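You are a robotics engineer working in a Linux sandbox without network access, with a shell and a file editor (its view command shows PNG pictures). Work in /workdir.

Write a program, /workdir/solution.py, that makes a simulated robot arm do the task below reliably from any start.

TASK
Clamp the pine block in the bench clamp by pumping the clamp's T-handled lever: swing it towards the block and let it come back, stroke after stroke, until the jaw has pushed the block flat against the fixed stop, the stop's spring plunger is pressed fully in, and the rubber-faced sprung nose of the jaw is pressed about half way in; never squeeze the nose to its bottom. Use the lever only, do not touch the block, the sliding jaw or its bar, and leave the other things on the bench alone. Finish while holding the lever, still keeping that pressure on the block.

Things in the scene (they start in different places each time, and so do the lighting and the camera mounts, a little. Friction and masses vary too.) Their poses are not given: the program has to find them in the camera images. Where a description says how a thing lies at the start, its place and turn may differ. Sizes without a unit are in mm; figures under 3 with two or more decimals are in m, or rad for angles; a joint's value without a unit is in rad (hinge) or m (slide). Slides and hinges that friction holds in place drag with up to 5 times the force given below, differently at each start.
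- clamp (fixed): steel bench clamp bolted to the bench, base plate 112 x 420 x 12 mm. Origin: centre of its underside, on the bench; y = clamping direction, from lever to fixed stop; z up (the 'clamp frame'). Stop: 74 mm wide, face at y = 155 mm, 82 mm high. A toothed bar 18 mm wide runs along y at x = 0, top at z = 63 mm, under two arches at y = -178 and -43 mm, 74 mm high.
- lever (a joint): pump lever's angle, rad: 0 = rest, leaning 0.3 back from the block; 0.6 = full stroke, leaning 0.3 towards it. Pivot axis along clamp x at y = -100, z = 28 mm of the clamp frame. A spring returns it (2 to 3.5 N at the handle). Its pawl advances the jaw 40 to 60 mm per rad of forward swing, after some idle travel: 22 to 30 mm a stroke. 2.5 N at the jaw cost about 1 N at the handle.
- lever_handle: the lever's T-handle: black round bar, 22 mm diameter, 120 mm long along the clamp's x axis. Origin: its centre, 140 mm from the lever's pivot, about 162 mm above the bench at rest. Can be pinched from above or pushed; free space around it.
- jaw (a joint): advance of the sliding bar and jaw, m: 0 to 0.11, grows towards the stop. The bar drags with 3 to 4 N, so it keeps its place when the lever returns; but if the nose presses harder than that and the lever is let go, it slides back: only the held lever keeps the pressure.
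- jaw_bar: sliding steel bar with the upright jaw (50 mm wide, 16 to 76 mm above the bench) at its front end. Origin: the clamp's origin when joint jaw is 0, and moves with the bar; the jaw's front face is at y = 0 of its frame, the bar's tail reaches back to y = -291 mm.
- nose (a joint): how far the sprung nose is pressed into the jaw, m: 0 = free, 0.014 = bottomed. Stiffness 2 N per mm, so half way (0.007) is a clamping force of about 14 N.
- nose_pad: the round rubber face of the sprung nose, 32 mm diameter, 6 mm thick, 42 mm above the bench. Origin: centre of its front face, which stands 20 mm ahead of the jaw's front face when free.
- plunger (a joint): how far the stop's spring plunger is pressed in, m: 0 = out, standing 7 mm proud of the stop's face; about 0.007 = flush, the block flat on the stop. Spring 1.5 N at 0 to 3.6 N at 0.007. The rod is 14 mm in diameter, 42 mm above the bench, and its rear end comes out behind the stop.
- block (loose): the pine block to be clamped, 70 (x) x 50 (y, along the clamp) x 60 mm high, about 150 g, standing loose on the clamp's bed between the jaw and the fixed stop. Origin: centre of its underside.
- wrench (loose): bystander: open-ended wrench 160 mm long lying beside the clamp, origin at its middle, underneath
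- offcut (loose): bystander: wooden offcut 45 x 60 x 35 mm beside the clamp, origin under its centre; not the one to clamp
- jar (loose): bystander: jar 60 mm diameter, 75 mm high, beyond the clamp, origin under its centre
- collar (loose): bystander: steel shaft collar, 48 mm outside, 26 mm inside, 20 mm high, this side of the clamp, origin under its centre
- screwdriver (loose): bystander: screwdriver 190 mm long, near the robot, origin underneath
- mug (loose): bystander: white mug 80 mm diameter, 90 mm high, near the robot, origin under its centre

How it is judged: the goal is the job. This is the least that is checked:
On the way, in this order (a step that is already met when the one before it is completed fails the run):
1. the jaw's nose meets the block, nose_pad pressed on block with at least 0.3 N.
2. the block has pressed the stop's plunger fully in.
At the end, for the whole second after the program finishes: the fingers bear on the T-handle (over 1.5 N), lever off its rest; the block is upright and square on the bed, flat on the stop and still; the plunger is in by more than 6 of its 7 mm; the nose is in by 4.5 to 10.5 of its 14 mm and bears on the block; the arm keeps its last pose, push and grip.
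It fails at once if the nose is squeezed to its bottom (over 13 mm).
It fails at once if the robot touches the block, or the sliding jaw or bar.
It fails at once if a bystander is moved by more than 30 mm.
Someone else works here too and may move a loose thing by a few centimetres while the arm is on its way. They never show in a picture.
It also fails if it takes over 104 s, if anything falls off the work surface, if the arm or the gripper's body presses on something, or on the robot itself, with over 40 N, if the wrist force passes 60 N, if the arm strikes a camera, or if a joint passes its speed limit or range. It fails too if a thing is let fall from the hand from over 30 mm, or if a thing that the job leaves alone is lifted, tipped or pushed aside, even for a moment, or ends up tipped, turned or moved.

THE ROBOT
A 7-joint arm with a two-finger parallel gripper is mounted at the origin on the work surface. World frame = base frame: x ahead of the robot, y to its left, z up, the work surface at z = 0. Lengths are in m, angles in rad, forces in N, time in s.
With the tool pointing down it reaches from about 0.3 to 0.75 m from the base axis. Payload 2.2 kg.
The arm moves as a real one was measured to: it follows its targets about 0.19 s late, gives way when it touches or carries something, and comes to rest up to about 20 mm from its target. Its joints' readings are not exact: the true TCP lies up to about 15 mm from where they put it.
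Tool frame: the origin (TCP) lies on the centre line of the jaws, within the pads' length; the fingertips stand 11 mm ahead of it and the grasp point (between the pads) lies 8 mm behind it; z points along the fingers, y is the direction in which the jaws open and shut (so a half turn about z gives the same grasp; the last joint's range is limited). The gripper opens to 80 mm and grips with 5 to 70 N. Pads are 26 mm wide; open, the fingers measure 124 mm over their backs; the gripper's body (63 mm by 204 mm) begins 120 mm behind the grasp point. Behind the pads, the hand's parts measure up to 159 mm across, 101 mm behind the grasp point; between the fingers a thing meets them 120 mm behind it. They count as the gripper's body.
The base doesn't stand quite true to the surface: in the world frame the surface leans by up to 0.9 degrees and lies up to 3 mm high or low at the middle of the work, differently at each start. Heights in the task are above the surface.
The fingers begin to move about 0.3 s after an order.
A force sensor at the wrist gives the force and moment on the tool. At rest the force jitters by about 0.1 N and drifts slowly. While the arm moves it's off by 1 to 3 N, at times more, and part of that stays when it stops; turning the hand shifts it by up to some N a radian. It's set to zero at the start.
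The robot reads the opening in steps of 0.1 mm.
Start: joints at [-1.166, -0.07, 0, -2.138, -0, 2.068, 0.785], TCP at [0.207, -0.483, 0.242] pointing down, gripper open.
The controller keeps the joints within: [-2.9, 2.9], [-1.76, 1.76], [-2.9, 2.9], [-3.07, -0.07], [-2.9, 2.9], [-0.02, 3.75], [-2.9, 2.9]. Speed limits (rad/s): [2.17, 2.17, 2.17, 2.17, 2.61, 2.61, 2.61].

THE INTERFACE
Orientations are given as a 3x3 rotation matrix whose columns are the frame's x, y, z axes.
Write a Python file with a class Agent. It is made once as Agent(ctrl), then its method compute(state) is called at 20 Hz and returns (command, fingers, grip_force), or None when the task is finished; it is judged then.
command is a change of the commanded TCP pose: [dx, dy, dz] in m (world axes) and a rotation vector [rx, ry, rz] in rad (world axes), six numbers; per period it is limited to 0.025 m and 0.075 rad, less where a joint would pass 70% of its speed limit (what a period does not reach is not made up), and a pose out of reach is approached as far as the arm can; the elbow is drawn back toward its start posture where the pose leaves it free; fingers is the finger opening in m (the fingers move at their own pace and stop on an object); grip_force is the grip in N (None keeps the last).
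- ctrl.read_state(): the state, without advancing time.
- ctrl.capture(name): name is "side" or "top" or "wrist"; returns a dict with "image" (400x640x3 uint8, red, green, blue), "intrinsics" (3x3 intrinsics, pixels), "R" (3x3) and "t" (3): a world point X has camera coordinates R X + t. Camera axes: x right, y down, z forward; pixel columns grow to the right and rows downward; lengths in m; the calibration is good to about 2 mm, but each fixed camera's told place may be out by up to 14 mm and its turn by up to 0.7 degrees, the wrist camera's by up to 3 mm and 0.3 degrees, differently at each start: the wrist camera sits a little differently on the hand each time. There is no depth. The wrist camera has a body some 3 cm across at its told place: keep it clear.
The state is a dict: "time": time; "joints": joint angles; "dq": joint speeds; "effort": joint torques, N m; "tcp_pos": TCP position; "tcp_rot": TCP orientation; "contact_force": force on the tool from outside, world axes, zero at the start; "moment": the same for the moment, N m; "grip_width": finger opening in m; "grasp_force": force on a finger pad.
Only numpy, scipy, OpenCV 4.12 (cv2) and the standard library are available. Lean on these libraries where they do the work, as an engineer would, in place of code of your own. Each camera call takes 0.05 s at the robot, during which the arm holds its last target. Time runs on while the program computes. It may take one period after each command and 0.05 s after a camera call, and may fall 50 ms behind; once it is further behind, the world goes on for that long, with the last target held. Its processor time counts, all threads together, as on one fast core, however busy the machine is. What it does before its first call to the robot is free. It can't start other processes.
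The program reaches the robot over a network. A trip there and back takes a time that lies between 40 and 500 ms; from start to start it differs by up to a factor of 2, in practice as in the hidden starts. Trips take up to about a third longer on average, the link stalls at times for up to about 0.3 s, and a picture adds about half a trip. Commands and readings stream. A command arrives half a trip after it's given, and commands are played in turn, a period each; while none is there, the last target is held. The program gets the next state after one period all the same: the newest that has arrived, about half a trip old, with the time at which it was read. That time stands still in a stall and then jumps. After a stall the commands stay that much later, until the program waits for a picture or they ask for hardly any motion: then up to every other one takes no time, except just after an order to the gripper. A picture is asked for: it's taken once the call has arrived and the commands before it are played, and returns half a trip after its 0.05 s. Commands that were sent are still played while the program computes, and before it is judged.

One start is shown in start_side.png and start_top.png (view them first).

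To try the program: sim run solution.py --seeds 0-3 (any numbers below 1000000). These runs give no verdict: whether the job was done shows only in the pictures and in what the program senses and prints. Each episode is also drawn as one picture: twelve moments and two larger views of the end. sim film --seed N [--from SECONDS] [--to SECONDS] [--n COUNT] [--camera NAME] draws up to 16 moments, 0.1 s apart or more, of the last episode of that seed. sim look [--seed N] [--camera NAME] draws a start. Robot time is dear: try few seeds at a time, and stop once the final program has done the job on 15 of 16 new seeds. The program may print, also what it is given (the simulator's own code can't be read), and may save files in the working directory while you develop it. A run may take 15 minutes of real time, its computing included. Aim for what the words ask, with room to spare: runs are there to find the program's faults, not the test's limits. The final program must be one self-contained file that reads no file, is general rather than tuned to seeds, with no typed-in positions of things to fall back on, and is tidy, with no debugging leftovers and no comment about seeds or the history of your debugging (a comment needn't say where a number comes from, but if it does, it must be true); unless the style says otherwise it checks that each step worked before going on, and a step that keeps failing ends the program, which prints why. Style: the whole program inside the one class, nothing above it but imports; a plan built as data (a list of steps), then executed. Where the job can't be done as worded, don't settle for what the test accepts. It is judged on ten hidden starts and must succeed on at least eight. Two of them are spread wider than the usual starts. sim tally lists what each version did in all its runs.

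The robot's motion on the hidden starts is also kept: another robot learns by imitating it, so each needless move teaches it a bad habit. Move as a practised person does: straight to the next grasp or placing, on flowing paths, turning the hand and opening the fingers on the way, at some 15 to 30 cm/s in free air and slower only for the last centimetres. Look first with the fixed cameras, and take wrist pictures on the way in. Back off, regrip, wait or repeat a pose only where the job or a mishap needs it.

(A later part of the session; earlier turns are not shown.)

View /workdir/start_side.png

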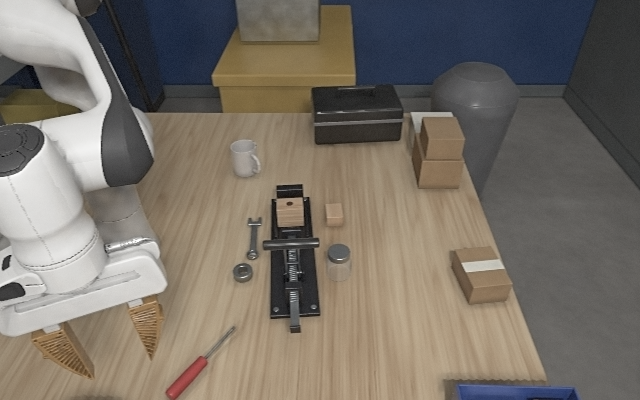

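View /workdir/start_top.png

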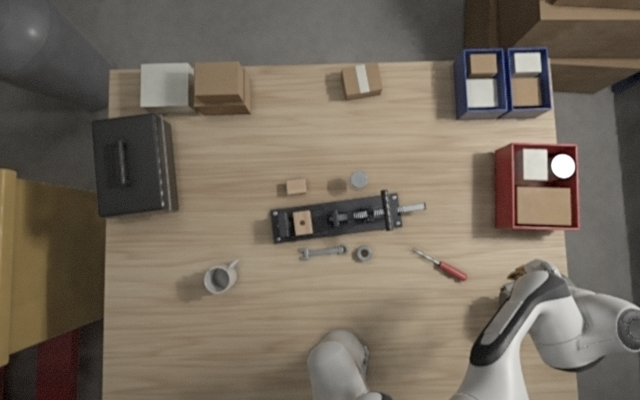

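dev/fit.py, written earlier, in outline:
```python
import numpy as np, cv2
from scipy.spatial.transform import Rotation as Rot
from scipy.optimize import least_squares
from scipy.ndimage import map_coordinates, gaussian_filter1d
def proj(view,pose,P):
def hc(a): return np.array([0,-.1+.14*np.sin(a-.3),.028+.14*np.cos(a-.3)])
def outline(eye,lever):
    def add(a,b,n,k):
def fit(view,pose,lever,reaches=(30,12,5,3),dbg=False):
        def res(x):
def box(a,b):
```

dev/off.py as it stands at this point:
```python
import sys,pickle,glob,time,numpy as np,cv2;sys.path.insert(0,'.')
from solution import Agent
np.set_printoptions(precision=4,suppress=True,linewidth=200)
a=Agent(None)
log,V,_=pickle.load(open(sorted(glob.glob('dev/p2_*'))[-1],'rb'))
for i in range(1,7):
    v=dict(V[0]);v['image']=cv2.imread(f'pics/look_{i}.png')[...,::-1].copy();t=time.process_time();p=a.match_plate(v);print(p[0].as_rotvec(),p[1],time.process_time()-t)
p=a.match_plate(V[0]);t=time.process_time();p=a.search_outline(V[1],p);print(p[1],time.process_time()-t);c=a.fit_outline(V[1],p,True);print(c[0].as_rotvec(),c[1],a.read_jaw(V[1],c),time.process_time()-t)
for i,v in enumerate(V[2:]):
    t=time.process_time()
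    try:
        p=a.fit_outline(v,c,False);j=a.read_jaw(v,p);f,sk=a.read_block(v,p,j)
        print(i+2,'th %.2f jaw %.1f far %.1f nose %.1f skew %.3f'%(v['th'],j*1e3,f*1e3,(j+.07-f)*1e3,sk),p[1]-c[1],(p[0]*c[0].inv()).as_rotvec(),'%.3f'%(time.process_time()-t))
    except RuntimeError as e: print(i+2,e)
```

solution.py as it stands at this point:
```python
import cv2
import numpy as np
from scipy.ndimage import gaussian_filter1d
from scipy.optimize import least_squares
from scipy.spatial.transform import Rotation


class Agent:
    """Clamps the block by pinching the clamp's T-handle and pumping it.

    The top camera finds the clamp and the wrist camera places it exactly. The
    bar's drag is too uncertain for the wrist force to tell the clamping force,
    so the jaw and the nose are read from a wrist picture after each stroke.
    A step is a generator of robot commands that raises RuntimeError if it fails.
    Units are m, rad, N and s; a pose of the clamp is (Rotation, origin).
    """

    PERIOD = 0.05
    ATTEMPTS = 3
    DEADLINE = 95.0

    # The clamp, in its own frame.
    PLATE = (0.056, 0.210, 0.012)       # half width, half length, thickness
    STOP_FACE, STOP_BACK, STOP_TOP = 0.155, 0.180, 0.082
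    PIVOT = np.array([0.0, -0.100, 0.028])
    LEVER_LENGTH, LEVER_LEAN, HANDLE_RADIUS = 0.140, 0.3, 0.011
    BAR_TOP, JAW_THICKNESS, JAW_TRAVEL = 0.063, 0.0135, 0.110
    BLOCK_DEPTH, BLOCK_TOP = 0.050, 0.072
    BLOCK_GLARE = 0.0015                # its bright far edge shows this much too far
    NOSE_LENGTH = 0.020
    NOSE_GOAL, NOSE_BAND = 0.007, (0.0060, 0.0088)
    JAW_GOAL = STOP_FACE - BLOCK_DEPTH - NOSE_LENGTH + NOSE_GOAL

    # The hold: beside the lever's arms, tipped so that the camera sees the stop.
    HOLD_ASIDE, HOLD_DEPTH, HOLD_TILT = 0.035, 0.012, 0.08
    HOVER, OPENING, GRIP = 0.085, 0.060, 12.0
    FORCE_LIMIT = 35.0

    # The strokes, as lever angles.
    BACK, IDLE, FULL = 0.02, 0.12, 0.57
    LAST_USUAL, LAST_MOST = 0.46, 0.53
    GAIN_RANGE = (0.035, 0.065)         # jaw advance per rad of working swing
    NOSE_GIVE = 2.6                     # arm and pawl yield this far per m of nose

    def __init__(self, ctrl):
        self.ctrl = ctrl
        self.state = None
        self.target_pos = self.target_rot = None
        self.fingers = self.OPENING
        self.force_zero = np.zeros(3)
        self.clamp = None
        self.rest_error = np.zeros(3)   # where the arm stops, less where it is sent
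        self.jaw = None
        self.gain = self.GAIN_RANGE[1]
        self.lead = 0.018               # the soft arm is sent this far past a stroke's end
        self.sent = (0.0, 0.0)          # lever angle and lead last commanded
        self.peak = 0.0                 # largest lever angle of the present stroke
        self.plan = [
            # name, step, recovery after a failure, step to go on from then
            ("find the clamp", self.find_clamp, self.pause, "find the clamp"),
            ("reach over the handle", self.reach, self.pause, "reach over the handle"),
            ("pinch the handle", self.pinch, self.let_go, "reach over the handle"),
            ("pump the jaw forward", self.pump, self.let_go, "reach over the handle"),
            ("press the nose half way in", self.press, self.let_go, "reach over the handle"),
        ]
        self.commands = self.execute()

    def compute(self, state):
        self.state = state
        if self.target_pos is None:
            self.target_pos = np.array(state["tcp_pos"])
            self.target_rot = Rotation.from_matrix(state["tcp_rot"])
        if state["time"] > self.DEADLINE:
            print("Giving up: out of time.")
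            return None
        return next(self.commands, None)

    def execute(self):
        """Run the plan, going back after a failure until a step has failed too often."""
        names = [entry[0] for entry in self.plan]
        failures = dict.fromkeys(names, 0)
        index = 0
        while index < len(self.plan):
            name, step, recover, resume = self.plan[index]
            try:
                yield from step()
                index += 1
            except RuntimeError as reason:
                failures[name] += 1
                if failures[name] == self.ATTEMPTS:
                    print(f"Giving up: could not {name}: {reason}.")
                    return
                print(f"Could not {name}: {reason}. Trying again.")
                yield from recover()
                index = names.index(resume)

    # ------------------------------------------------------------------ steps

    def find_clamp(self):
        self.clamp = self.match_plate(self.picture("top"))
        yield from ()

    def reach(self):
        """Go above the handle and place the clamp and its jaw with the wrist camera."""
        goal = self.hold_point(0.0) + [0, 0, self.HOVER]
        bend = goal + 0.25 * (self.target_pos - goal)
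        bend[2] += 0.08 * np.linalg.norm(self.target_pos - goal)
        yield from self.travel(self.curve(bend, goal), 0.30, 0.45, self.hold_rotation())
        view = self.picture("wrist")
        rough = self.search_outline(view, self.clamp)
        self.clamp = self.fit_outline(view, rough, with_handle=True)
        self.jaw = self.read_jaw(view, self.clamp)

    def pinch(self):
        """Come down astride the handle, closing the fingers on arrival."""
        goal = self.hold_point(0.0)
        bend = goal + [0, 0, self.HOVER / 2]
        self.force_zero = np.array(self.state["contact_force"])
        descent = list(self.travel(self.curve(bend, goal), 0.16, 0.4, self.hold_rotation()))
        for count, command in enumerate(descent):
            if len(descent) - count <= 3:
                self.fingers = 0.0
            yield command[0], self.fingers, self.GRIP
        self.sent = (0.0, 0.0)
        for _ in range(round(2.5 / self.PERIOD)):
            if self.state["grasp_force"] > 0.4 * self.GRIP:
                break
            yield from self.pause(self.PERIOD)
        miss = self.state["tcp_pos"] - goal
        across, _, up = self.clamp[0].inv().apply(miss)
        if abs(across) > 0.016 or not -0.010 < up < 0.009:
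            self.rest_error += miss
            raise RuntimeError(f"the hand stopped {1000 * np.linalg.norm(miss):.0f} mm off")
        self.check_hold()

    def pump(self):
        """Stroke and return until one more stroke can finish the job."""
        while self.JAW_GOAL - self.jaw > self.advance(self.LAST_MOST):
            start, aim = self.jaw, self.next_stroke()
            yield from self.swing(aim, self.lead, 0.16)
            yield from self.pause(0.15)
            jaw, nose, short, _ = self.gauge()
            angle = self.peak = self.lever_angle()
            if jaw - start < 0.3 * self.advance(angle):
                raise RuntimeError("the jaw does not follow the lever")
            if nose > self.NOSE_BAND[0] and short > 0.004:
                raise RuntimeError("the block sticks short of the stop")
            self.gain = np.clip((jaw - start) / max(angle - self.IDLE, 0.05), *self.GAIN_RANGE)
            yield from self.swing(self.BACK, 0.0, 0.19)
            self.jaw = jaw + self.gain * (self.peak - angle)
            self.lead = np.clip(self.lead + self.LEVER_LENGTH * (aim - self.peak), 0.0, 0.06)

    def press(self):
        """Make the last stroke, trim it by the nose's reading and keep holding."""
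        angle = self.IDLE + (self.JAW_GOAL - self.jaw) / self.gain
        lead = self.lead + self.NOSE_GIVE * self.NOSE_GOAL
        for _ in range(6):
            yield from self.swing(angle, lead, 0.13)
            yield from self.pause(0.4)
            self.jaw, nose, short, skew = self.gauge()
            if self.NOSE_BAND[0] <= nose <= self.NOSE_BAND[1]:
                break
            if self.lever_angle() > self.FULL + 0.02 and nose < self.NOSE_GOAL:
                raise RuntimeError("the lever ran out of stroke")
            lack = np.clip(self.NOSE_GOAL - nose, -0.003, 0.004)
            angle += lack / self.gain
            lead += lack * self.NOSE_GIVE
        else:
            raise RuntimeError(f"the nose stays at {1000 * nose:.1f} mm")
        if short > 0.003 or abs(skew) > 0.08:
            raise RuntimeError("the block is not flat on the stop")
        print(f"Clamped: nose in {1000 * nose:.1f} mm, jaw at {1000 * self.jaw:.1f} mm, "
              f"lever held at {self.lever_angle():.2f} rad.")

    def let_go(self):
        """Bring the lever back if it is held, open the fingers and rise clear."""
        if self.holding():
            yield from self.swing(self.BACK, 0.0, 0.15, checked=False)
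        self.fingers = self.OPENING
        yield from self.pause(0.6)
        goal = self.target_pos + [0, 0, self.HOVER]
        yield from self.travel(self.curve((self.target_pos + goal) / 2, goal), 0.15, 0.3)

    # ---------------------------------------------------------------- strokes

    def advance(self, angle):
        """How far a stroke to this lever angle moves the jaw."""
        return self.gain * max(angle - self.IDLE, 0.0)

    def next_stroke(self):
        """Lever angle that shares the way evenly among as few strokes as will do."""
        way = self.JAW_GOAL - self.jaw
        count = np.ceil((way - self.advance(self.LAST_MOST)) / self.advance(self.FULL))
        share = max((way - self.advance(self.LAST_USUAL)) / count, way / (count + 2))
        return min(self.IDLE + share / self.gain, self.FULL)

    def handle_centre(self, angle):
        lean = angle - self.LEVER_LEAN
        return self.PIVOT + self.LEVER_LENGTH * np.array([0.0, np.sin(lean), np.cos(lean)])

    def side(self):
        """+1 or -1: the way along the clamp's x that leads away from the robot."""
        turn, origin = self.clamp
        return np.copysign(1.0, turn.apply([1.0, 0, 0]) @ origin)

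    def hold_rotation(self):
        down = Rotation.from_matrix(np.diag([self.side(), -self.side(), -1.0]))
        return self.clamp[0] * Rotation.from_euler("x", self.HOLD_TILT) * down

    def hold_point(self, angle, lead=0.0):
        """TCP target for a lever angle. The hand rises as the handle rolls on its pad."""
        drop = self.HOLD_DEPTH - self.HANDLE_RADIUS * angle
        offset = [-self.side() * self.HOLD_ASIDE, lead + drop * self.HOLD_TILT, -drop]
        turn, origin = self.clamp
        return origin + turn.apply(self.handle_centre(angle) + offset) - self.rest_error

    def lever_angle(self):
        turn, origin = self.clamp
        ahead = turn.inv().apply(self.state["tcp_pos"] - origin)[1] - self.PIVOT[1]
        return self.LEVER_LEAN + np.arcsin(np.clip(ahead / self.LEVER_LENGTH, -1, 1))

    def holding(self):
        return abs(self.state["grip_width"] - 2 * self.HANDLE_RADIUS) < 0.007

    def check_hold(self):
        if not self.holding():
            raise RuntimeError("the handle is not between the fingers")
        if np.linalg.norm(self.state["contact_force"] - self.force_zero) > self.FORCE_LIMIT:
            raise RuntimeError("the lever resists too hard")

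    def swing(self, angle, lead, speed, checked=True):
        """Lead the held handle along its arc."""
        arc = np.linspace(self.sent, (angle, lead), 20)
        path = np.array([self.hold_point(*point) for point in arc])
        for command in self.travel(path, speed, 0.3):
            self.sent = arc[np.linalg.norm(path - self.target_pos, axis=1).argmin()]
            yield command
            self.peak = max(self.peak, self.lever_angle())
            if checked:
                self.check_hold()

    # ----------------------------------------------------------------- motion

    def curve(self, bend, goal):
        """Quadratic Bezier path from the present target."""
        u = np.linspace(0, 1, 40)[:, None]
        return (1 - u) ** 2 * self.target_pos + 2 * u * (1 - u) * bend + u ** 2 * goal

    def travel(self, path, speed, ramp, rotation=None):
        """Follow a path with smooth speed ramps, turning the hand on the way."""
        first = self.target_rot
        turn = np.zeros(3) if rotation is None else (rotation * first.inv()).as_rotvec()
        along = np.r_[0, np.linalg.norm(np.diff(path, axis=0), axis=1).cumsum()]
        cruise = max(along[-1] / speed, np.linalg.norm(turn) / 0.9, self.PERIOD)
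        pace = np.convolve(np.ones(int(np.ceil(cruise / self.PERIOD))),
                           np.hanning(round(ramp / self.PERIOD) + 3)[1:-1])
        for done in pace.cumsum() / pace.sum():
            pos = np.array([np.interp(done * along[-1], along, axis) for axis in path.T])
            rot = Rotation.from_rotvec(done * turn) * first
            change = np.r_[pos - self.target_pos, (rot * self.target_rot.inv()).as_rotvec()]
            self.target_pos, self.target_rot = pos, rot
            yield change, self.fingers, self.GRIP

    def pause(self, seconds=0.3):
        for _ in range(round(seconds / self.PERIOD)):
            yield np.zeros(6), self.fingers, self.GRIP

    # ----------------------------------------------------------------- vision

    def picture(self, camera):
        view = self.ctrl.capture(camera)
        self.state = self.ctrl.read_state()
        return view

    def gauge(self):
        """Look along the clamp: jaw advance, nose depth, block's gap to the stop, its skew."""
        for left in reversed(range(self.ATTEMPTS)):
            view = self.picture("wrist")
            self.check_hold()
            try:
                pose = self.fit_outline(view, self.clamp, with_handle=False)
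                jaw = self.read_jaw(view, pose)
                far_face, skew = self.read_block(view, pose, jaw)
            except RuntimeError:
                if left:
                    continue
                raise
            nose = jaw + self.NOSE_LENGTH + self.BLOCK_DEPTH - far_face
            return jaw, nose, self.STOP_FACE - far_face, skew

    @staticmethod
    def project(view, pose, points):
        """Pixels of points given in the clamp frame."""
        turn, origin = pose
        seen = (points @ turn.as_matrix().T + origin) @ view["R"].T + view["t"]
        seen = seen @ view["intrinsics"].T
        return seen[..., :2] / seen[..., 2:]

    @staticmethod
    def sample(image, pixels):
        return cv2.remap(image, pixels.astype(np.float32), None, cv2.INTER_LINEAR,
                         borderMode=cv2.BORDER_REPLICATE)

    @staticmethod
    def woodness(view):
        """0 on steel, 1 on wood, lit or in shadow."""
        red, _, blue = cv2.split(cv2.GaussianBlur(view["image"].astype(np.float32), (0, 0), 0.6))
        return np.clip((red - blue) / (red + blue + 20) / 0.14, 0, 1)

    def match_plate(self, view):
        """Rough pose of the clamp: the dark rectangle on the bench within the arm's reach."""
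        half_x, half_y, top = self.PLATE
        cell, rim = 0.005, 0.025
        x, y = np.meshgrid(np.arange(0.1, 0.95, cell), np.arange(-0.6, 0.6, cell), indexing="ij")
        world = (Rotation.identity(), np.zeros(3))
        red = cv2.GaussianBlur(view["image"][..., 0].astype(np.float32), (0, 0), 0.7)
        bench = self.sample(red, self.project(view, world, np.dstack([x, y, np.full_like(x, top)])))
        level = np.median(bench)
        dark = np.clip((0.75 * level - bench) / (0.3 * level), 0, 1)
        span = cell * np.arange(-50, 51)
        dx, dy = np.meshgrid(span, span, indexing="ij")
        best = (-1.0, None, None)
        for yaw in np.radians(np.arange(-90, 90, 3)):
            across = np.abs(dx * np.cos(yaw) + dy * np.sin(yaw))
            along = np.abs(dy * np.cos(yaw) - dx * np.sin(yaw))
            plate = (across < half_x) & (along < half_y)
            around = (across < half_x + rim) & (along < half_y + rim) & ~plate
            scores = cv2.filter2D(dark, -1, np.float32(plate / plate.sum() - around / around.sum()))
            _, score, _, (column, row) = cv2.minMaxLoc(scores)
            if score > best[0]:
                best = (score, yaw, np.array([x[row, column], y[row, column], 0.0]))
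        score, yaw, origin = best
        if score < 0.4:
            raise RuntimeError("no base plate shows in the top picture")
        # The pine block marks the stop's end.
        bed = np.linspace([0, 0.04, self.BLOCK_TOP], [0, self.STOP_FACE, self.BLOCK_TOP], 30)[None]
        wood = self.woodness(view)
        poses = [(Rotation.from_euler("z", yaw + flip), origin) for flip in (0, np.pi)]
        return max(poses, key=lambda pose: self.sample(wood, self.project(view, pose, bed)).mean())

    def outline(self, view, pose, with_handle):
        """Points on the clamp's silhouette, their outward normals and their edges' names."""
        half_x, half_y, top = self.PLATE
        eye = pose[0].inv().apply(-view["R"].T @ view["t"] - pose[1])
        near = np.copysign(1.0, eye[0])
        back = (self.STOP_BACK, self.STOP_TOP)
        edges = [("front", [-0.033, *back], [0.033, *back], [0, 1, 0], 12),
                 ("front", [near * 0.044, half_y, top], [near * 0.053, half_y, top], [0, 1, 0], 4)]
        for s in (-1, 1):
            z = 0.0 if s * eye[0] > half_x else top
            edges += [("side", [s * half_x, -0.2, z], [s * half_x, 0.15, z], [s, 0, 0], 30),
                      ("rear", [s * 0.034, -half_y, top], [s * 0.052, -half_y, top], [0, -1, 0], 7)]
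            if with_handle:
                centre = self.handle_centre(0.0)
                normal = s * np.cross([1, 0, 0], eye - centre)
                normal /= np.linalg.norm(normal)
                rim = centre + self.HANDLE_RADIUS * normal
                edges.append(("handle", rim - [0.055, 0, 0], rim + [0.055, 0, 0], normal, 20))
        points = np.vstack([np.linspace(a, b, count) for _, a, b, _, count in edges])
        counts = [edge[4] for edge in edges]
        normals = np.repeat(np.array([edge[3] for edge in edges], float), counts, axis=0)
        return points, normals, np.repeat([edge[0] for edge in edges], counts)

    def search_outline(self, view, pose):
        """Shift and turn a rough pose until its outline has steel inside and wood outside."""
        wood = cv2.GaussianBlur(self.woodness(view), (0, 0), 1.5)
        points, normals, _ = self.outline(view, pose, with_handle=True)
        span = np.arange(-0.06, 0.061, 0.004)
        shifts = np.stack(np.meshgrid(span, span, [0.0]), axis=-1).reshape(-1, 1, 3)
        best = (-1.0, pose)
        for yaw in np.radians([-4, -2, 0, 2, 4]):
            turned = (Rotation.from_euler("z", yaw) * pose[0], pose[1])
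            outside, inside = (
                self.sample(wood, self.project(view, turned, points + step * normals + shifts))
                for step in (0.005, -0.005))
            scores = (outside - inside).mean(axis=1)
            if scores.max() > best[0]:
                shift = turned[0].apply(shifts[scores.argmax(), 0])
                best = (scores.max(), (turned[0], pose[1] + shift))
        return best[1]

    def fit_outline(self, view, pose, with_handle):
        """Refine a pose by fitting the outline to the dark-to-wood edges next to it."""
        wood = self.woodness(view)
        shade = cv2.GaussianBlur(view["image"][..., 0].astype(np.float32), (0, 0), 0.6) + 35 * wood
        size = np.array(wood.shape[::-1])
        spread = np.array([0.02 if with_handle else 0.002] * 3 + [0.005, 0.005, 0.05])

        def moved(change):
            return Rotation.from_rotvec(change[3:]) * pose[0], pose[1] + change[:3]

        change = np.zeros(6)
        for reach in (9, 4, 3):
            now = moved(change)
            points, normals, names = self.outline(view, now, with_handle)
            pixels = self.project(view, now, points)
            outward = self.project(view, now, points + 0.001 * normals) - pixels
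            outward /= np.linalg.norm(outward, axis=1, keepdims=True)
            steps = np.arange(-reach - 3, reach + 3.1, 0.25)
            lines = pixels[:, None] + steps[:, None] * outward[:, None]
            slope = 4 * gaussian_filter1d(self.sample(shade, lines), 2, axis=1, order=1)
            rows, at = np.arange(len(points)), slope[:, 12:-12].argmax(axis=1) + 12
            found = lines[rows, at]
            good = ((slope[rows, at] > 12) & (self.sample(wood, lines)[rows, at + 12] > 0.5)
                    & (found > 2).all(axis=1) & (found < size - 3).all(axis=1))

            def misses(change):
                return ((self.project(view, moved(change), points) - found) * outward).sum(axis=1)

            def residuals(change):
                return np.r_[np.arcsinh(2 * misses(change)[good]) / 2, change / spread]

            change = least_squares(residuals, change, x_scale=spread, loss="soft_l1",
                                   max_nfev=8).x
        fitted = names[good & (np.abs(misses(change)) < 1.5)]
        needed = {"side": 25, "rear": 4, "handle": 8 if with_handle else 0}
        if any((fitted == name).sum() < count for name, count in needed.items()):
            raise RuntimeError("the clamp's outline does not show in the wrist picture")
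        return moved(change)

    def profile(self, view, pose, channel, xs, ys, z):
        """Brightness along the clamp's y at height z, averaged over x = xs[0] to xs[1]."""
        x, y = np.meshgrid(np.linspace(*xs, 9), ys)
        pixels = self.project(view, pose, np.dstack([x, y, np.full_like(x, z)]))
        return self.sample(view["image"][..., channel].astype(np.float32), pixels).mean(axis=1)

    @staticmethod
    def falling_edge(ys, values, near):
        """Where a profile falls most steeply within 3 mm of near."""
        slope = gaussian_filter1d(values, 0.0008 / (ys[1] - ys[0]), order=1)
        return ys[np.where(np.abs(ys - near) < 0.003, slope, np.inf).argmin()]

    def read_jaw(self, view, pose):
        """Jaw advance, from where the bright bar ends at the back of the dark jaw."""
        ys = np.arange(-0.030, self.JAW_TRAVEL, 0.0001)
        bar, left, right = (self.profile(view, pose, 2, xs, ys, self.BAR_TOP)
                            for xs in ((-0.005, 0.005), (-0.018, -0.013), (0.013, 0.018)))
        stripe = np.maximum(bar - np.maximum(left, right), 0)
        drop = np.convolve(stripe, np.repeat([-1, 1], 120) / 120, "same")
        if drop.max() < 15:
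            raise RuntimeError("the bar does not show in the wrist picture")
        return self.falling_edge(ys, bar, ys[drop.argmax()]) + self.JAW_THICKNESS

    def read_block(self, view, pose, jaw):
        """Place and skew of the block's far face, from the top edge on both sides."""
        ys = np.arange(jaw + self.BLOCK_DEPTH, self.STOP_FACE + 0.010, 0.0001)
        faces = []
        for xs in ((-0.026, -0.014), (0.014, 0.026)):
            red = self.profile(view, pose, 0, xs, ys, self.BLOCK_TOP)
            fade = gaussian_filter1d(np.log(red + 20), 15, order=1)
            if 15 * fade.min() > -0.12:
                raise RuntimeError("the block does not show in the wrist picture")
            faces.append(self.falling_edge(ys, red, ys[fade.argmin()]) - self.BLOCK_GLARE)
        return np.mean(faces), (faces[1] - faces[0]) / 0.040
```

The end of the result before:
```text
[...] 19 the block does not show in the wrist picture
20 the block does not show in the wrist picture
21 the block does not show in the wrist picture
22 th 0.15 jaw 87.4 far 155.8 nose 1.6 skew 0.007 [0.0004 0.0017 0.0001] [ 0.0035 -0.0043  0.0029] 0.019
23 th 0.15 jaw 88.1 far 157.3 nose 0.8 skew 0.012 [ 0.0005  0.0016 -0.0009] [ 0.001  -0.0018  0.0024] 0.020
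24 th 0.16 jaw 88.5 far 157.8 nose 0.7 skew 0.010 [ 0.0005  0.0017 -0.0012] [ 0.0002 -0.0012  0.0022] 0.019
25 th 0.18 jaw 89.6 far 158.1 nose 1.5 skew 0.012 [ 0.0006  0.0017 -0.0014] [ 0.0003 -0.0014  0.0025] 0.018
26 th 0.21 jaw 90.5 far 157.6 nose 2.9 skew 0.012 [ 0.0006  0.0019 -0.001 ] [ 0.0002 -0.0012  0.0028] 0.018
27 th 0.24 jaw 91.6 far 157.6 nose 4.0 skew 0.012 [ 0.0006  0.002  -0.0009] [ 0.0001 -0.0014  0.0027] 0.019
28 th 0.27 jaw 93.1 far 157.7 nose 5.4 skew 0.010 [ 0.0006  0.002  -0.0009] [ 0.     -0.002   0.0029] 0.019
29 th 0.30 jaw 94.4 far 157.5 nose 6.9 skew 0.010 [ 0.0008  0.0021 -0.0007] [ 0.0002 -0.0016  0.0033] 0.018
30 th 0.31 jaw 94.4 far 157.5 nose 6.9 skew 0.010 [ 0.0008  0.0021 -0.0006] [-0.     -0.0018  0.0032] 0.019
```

```bash
cd /workdir; cat > dev/t6.py <<'E'
import sys,pickle,glob,time,numpy as np,cv2;sys.path.insert(0,'.')
from solution import *
np.set_printoptions(precision=2,suppress=True,linewidth=200)
a=Agent(None)
log,V,_=pickle.load(open(sorted(glob.glob('dev/p2_*'))[-1],'rb'))
c=a.fit_outline(V[1],a.search_outline(V[1],a.match_plate(V[0])),True)
for gam in(1,2.2):
  for i in(1,3,9,17,18,28,30):
    v=V[i];p=a.fit_outline(v,c,i==1);sh=cv2.GaussianBlur((v['image'][...,0].astype(np.float32)/255)**gam,(0,0),.5)
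    P,N,nm=a.outline(v,p,i==1);u=a.project(v,p,P);n=a.project(v,p,P+.001*N)-u;n/=np.linalg.norm(n,axis=1,keepdims=True)
    st=np.arange(-6,6.01,.1);g=gaussian_filter1d(a.sample(sh,u[:,None]+st[:,None]*n[:,None]),5,axis=1,order=1);e=st[20:-20][g[:,20:-20].argmax(1)]
    o=np.r_[0,12,16,46,53]; o=np.r_[o,73,103,110,130] if i==1 else np.r_[o,83,90]
    print(gam,i,np.array([np.median(e[x:y]) for x,y in zip(o,o[1:])]),u[[0,12],0])
v=V[17];p=a.fit_outline(v,c,False)
ys=np.arange(.14,.165,.0005);print(ys*1e3,a.profile(v,p,0,(.014,.026),ys,.072).round())
import importlib;sys.path.insert(0,'dev');import fit as F
cv2.imwrite('/tmp/a.png',np.vstack([F.draw(V[i],(lambda p:(p[0].as_matrix(),p[1]))(a.fit_outline(V[i],c,False)),j,4)[400:900,:1950] for i,j in((17,.0807),(30,.0935))]))
E
python dev/t6.py
```

View /tmp/a.png

```text
1 1 [ 0.3   0.1  -0.    0.4  -1.65 -0.2   0.3  -1.  ] [56.68 66.99]
1 3 [ 0.3  -0.05 -0.2  -0.   -0.3   0.7 ] [20.38 38.34]
1 9 [ 0.3   0.05 -0.3  -0.   -0.4   0.6 ] [25.35 42.64]
1 17 [ 0.3   0.05 -0.1   0.1  -0.4   0.7 ] [23.34 40.74]
1 18 [ 0.25  0.05 -0.2  -0.   -0.4   0.8 ] [36.31 51.56]
1 28 [-2.95  3.1   0.1  -0.1   0.1   0.5 ] [-0.61 19.5 ]
1 30 [-3.55  3.    0.2  -0.1  -0.05  0.4 ] [ 3.53 22.88]
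2.2 1 [ 0.6   0.5   3.    0.8  -1.2   0.15  0.8  -0.75] [56.68 66.99]
2.2 3 [ 0.6   0.25  0.4   0.3  -0.1   0.9 ] [20.38 38.34]
2.2 9 [ 0.5   0.5   0.15  0.3  -0.2   0.8 ] [25.35 42.64]
2.2 17 [ 0.6  0.4  0.2  0.3 -0.2  0.8] [23.34 40.74]
2.2 18 [ 0.6   0.6   0.2   0.3  -0.15  1.  ] [36.31 51.56]
2.2 28 [-2.85  3.55  0.5   0.2   0.3   0.6 ] [-0.61 19.5 ]
2.2 30 [-3.25  3.35  0.65  0.1   0.3   0.6 ] [ 3.53 22.88]
[140.  140.5 141.  141.5 142.  142.5 143.  143.5 144.  144.5 145.  145.5 146.  146.5 147.  147.5 148.  148.5 149.  149.5 150.  150.5 151.  151.5 152.  152.5 153.  153.5 154.  154.5 155.  155.5 156.
 156.5 157.  157.5 158.  158.5 159.  159.5 160.  160.5 161.  161.5 162.  162.5 163.  163.5 164.  164.5] [183. 183. 181. 180. 179. 179. 180. 182. 183. 183. 182. 178. 174. 170. 165. 161. 159. 158. 160. 163. 164. 156. 135. 102.  65.  36.  20.  13.  14.  16.  19.  23.  27.  25.  26.  29.  32.  32.  34.
  38.  39.  41.  42.  44.  45.  45.  44.  45.  51.  61.]
```

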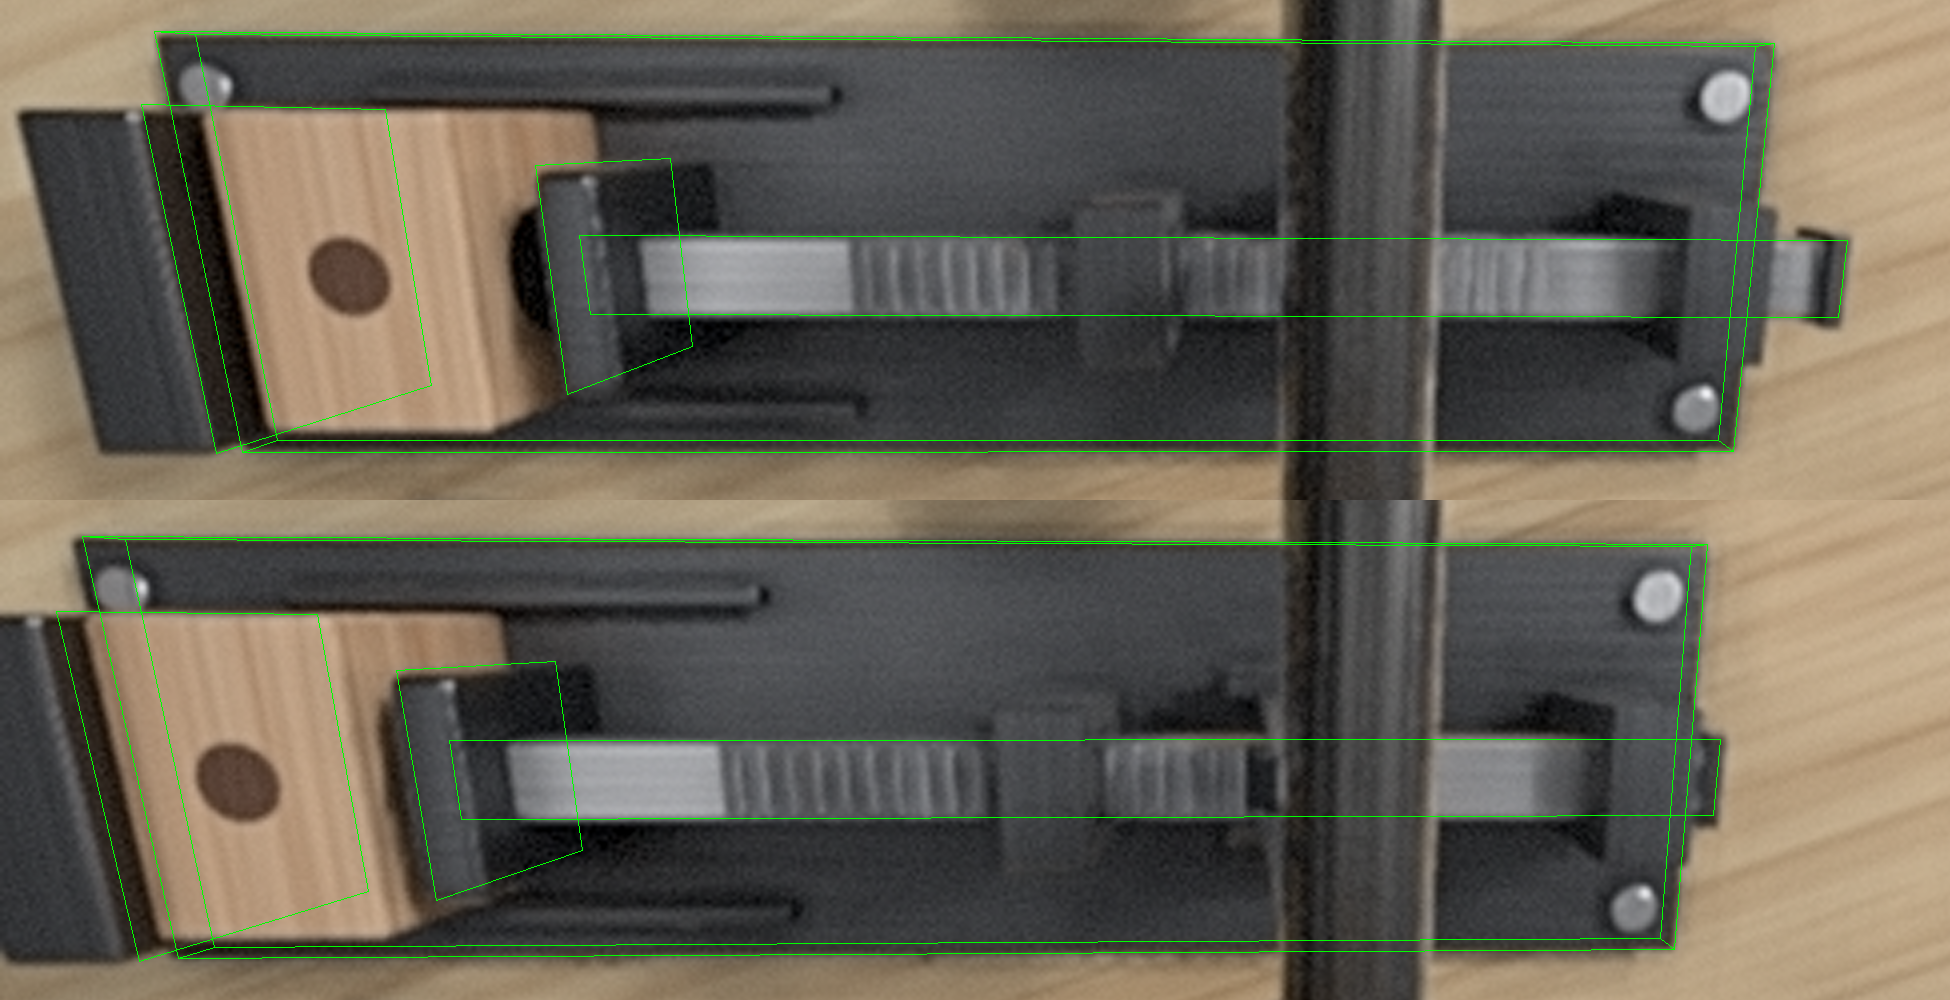

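```bash
cd /workdir; python - <<'E'
s=open('solution.py').read()
s=s.replace("[near * 0.053, half_y, top], [0, 1, 0], 4)]","[near * 0.053, half_y, top], [0, 1, 0], 10)]")
s=s.replace("found = lines[rows, at]\n","found = lines[rows, at] + self.BLEED * outward\n")
s=s.replace("(found > 2).all(axis=1) & (found < size - 3).all(axis=1))","(pixels > 5).all(axis=1) & (pixels < size - 6).all(axis=1))")
s=s.replace("""np.r_[np.arcsinh(2 * misses(change)[good]) / 2, change / spread]""","np.r_[misses(change)[good], change / spread]")
s=s.replace("""loss="soft_l1",
                                   max_nfev=8).x""","""loss="cauchy",
                                   f_scale=reach / 4, max_nfev=8).x""")
s=s.replace("    NOSE_LENGTH = 0.020\n","    BLEED = 0.35                        # pixels by which bright wood eats into dark steel\n    NOSE_LENGTH = 0.020\n")
open('solution.py','w').write(s)
E
python dev/off.py | tail -31
```

```text
[ 0.5836 -0.0464  0.    ] 0.10066926999999959
[-0.0005 -0.0006 -0.3488] [ 0.5825 -0.0476  0.0038] 0.009799999999999842 0.12243309999999985
2 th 0.02 jaw 10.0 far 134.8 nose -54.8 skew 0.018 [-0.      0.0019 -0.0008] [-0.0012  0.0004  0.0035] 0.020
3 th 0.43 jaw 21.6 far 133.4 nose -41.8 skew 0.015 [0.0012 0.0029 0.0011] [ 0.0002 -0.0027  0.0031] 0.020
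4 th 0.02 jaw 22.2 far 135.1 nose -42.9 skew 0.015 [ 0.0001  0.0017 -0.001 ] [-0.0017  0.0004  0.0034] 0.019
5 th 0.43 jaw 33.4 far 133.4 nose -30.0 skew 0.015 [0.0012 0.0028 0.0012] [-0.     -0.0037  0.0033] 0.021
6 th 0.02 jaw 34.0 far 135.2 nose -31.2 skew 0.020 [ 0.0001  0.0017 -0.001 ] [-0.0012  0.0005  0.0033] 0.019
7 th 0.43 jaw 45.5 far 133.3 nose -17.8 skew 0.015 [0.0012 0.0028 0.0012] [-0.0004 -0.0047  0.0034] 0.020
8 th 0.02 jaw 46.2 far 135.4 nose -19.2 skew 0.018 [ 0.0001  0.0017 -0.0012] [-0.0013  0.0004  0.0033] 0.019
9 th 0.43 jaw 57.3 far 133.3 nose -6.0 skew 0.015 [0.0012 0.0028 0.0012] [-0.0006 -0.0041  0.003 ] 0.022
10 th 0.02 jaw 58.0 far 135.1 nose -7.1 skew 0.018 [ 0.0001  0.0017 -0.0009] [-0.0009  0.0002  0.0031] 0.019
11 th 0.42 jaw 69.1 far 139.5 nose -0.4 skew 0.005 [0.0012 0.0028 0.0012] [-0.0002 -0.0059  0.0032] 0.019
12 the block does not show in the wrist picture
13 th 0.06 jaw 69.6 far 141.1 nose -1.5 skew 0.010 [ 0.0005  0.002  -0.0007] [-0.0011  0.0004  0.0027] 0.018
14 th 0.16 jaw 69.2 far 140.1 nose -0.9 skew 0.007 [0.0007 0.0021 0.0003] [ 0.0012 -0.0037  0.0028] 0.019
15 th 0.20 jaw 70.3 far 141.1 nose -0.8 skew 0.005 [0.0008 0.0025 0.0004] [ 0.0005 -0.004   0.0027] 0.019
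16 th 0.32 jaw 75.7 far 146.3 nose -0.6 skew 0.007 [0.001  0.0028 0.0008] [ 0.0001 -0.0028  0.0026] 0.018
17 th 0.42 jaw 80.5 far 149.6 nose 0.9 skew 0.007 [0.0012 0.0029 0.0011] [-0.0004 -0.0049  0.003 ] 0.021
18 th 0.52 jaw 86.3 far 154.1 nose 2.2 skew 0.005 [0.0015 0.0032 0.0013] [-0.0012 -0.005   0.0032] 0.020
19 the block does not show in the wrist picture
20 the block does not show in the wrist picture
21 the block does not show in the wrist picture
22 th 0.15 jaw 86.7 far 155.0 nose 1.7 skew 0.007 [0.0006 0.002  0.0001] [ 0.0018 -0.0039  0.0033] 0.017
23 th 0.15 jaw 86.4 far 154.8 nose 1.6 skew 0.007 [0.0008 0.0022 0.0002] [ 0.0009 -0.005   0.0025] 0.018
24 th 0.16 jaw 86.4 far 154.7 nose 1.7 skew 0.007 [0.0009 0.0024 0.0003] [ 0.0011 -0.0033  0.0026] 0.019
25 th 0.18 jaw 87.7 far 155.2 nose 2.5 skew 0.000 [ 0.001   0.0023 -0.    ] [ 0.     -0.0111  0.0025] 0.021
26 th 0.21 jaw 88.4 far 154.6 nose 3.8 skew 0.010 [0.001  0.0027 0.0005] [ 0.001  -0.0034  0.003 ] 0.019
27 th 0.24 jaw 89.6 far 154.6 nose 5.0 skew 0.007 [0.0011 0.0027 0.0006] [ 0.0004 -0.0053  0.0024] 0.019
28 th 0.27 jaw 91.4 far 155.0 nose 6.4 skew 0.002 [0.0011 0.0026 0.0004] [-0.0007 -0.012   0.0028] 0.021
29 th 0.30 jaw 92.5 far 154.8 nose 7.7 skew 0.005 [0.0012 0.0028 0.0006] [ 0.     -0.0082  0.0032] 0.019
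30 th 0.31 jaw 92.8 far 154.9 nose 7.9 skew 0.000 [0.0012 0.0027 0.0006] [-0.0005 -0.0114  0.003 ] 0.020
```

```bash
cd /workdir; sed -i 's/0.063, 0.0135, 0.110/0.063, 0.014, 0.110/' solution.py; cat solution.py dev/wrap.txt > dev/logged.py; sim run dev/logged.py --seeds 1-3
```

```text
seed 1: ran (39.07 s, 0.46 s of it while the program computed)
  peaks (forces smoothed over 0.04 s; joint_speed as a share of its limit): {'wrist_N': 31.52, 'joint_speed': 0.3}
  printed:
    t 5.4 pinched jaw 29.4 th 0.009 off [ 1.   0.2 -2.2] clamp [542.4 -14.5  -0.2] [-1.   0.3 17.4]
    t 7.0 sent 0.432 lead 18.0 th 0.400 gain 65.0 | jaw 44.4 nose -12.2 short 28.4 skew -0.013 off [ 1.7 -0.6 -2.5] F [-0.5 -7.7 -0.7]
    t 9.3 sent 0.394 lead 22.4 th 0.381 gain 53.6 | jaw 54.3 nose -2.4 short 28.3 skew -0.005 off [ 1.5 -0.6 -0.9] F [-1.2 -8.9  0.1]
    t 11.6 sent 0.448 lead 24.2 th 0.439 gain 37.9 | jaw 62.4 nose -9.5 short 13.1 skew -0.007 off [ 1.4 -0.6 -0.1] F [-1.5 -9.4  0.5]
    t 14.2 sent 0.570 lead 25.4 th 0.481 gain 35.0 | jaw 81.2 nose -3.1 short 0.7 skew -0.002 off [ 1.6 -0.5  0.3] F [ -1.7 -14.2   1.1]
    t 17.1 sent 0.327 lead 56.1 th 0.307 gain 52.1 | jaw 88.8 nose 4.3 short 0.5 skew -0.005 off [ 1.7 -0.7  0.4] F [ -1.6 -22.   -1. ]
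    Could not press the nose half way in: the handle is not between the fingers. Trying again.
    t 23.6 pinched jaw 78.7 th -0.004 off [-1.4 -1.6 -1.8] clamp [542.4 -14.3  -0.8] [-1.   0.4 17.4]
    t 25.8 sent 0.375 lead 56.1 th 0.326 gain 52.1 | jaw 88.7 nose 4.3 short 0.6 skew -0.002 off [ 0.1 -0.7 -1.7] F [ -1.7 -24.1  -2.6]
    Could not press the nose half way in: the handle is not between the fingers. Trying again.
    t 32.4 pinched jaw 78.2 th -0.004 off [-1.3 -1.5 -0.4] clamp [542.3 -14.3  -0.6] [-1.   0.4 17.4]
    t 34.7 sent 0.385 lead 56.1 th 0.332 gain 52.1 | jaw 88.6 nose 4.2 short 0.6 skew -0.005 off [ 0.  -0.7 -0.4] F [ -2.5 -24.   -1.8]
    Giving up: could not press the nose half way in: the handle is not between the fingers.
    the handle is not between the fingers
seed 2: ran (19.72 s, 0.28 s of it while the program computed)
  peaks (forces smoothed over 0.04 s; joint_speed as a share of its limit): {'wrist_N': 14.47, 'joint_speed': 0.2}
  printed:
    t 5.6 pinched jaw 31.8 th 0.020 off [-2.   1.8  0.5] clamp [552.6  87.4  -0.9] [  0.1  -0.  -17.1]
    t 7.2 sent 0.413 lead 18.0 th 0.396 gain 65.0 | jaw 43.5 nose -17.5 short 24.0 skew -0.008 off [-1.7 -0.6  0. ] F [ 0.6 -8.7  1.5]
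    t 9.6 sent 0.522 lead 20.4 th 0.505 gain 42.4 | jaw 54.5 nose -7.7 short 22.8 skew 0.003 off [-1.6 -0.5  2.1] F [ 0.4 -9.8  3.3]
    t 12.1 sent 0.486 lead 22.7 th 0.482 gain 35.0 | jaw 71.6 nose -6.7 short 6.7 skew 0.013 off [-1.4 -0.5  2.7] F [  0.1 -10.3   3.9]
    t 14.3 sent 0.264 lead 23.2 th 0.267 gain 47.2 | jaw 85.2 nose 1.7 short 1.5 skew 0.012 off [-1.3 -0.7  2.6] F [ 1.2 -9.7  2.8]
    t 16.8 sent 0.225 lead 41.0 th 0.291 gain 65.0 | jaw 92.0 nose 7.5 short 0.5 skew 0.012 off [-1.  -0.7  3. ] F [ -0.8 -13.7   5.2]
    Clamped: nose in 7.5 mm, jaw at 92.0 mm, lever held at 0.29 rad.
    t 18.2 sent 0.225 lead 41.0 th 0.291 gain 65.0 | jaw 92.0 nose 7.5 short 0.5 skew 0.010 off [-1.  -0.7  3. ] F [ -0.5 -13.9   5.3]
seed 3: ran (53.23 s, 0.62 s of it while the program computed)
  peaks (forces smoothed over 0.04 s; joint_speed as a share of its limit): {'wrist_N': 21.04, 'joint_speed': 0.18}
  printed:
    t 5.3 pinched jaw 31.1 th 0.023 off [-0.1  2.1 -1.7] clamp [570.6  43.9  -1.3] [-0.4 -0.   2.7]
    t 6.9 sent 0.418 lead 18.0 th 0.447 gain 65.0 | jaw 47.0 nose -9.8 short 28.2 skew 0.003 off [ 0.3 -0.6 -2. ] F [-2.2 -5.9  1.3]
    t 9.0 sent 0.412 lead 14.0 th 0.394 gain 48.7 | jaw 61.5 nose -0.7 short 22.8 skew 0.015 off [ 0.5 -0.6  0.1] F [-4.1 -6.9  3.2]
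    t 11.1 sent 0.357 lead 16.6 th 0.355 gain 52.9 | jaw 64.0 nose -8.3 short 12.7 skew 0.013 off [ 0.5 -0.6  0.4] F [-3.7 -6.7  2.7]
    Could not pump the jaw forward: the jaw does not follow the lever. Trying again.
    t 16.6 pinched jaw 72.3 th 0.018 off [-0.4  1.4 -1.6] clamp [570.7  44.4  -1.2] [-0.3 -0.1  2.7]
    t 18.6 sent 0.492 lead 34.8 th 0.509 gain 52.9 | jaw 83.5 nose -0.8 short 0.7 skew 0.012 off [-0.2 -0.5 -1.5] F [ -2.4 -13.2   1.3]
    t 20.1 sent 0.568 lead 45.2 th 0.587 gain 52.9 | jaw 95.0 nose 10.9 short 0.9 skew 0.007 off [ 0.  -0.4 -1.1] F [ -2.5 -17.    1.5]
    t 21.5 sent 0.511 lead 37.4 th 0.564 gain 52.9 | jaw 86.9 nose 2.7 short 0.8 skew 0.010 off [-0.  -0.5 -1.3] F [ -1.3 -11.1   1.2]
    t 22.9 sent 0.587 lead 47.8 th 0.603 gain 52.9 | jaw 88.7 nose 4.6 short 0.9 skew 0.010 off [ 0.1 -0.4 -1. ] F [ -2.5 -18.3   1.8]
    Could not press the nose half way in: the lever ran out of stroke. Trying again.
    t 28.7 pinched jaw 87.0 th 0.018 off [-0.2  1.5 -1.3] clamp [570.6  44.5  -1.5] [-0.3 -0.1  2.7]
    t 30.5 sent 0.215 lead 34.8 th 0.275 gain 52.9 | jaw 81.7 nose -2.8 short 0.5 skew 0.020 off [-0.1 -0.7 -2.9] F [ -2.2 -10.9   0.9]
    t 31.9 sent 0.290 lead 45.2 th 0.357 gain 52.9 | jaw 88.1 nose 3.6 short 0.5 skew 0.020 off [ 0.  -0.6 -2.6] F [ -2.3 -14.2   0.7]
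    t 33.2 sent 0.354 lead 54.0 th 0.419 gain 52.9 | jaw 98.0 nose 13.7 short 0.7 skew 0.017 off [ 0.2 -0.6 -2.3] F [ -2.4 -17.8   0.7]
    t 34.7 sent 0.298 lead 46.2 th 0.405 gain 52.9 | jaw 97.5 nose 13.2 short 0.7 skew 0.015 off [ 0.1 -0.6 -2.4] F [ -1.  -11.9  -0.9]
    t 36.1 sent 0.241 lead 38.4 th 0.348 gain 52.9 | jaw 87.8 nose 3.3 short 0.5 skew 0.015 off [-0.  -0.7 -2.2] F [-0.4 -8.5  2. ]
    t 37.5 sent 0.311 lead 48.1 th 0.377 gain 52.9 | jaw 88.4 nose 4.1 short 0.7 skew 0.017 off [ 0.2 -0.6 -2. ] F [ -3.2 -14.7   1.8]
    Could not press the nose half way in: the nose stays at 4.1 mm. Trying again.
    t 43.0 pinched jaw 86.7 th 0.019 off [-0.2  1.7 -1.4] clamp [570.6  44.4  -1.2] [-0.4 -0.1  2.7]
    t 44.8 sent 0.220 lead 34.8 th 0.276 gain 52.9 | jaw 82.1 nose -2.3 short 0.6 skew 0.020 off [-0.1 -0.7 -3. ] F [ -2.2 -10.7   0.8]
    t 46.2 sent 0.296 lead 45.2 th 0.361 gain 52.9 | jaw 87.9 nose 3.5 short 0.6 skew 0.020 off [ 0.  -0.6 -2.7] F [ -2.3 -14.1   0.7]
    t 47.6 sent 0.362 lead 54.3 th 0.419 gain 52.9 | jaw 90.0 nose 5.7 short 0.7 skew 0.015 off [ 0.2 -0.6 -2.4] F [ -2.5 -18.2   0.5]
    t 49.0 sent 0.387 lead 57.7 th 0.425 gain 52.9 | jaw 96.1 nose 11.8 short 0.7 skew 0.010 off [ 0.2 -0.6 -2.4] F [ -2.9 -20.8   0.7]
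    t 50.4 sent 0.330 lead 49.9 th 0.411 gain 52.9 | jaw 92.0 nose 7.7 short 0.7 skew 0.015 off [ 0.2 -0.6 -2.4] F [ -1.2 -14.3  -0.3]
    Clamped: nose in 7.7 mm, jaw at 92.0 mm, lever held at 0.41 rad.
    t 51.7 sent 0.330 lead 49.9 th 0.411 gain 52.9 | jaw 96.4 nose 12.1 short 0.7 skew 0.015 off [ 0.2 -0.6 -2.4] F [ -1.2 -14.1   0. ]
seed 1 drawn, picture: /workdir/pics/film_8_1.png
seed 2 drawn, picture: /workdir/pics/film_8_2.png
seed 3 drawn, picture: /workdir/pics/film_8_3.png
3 run
```

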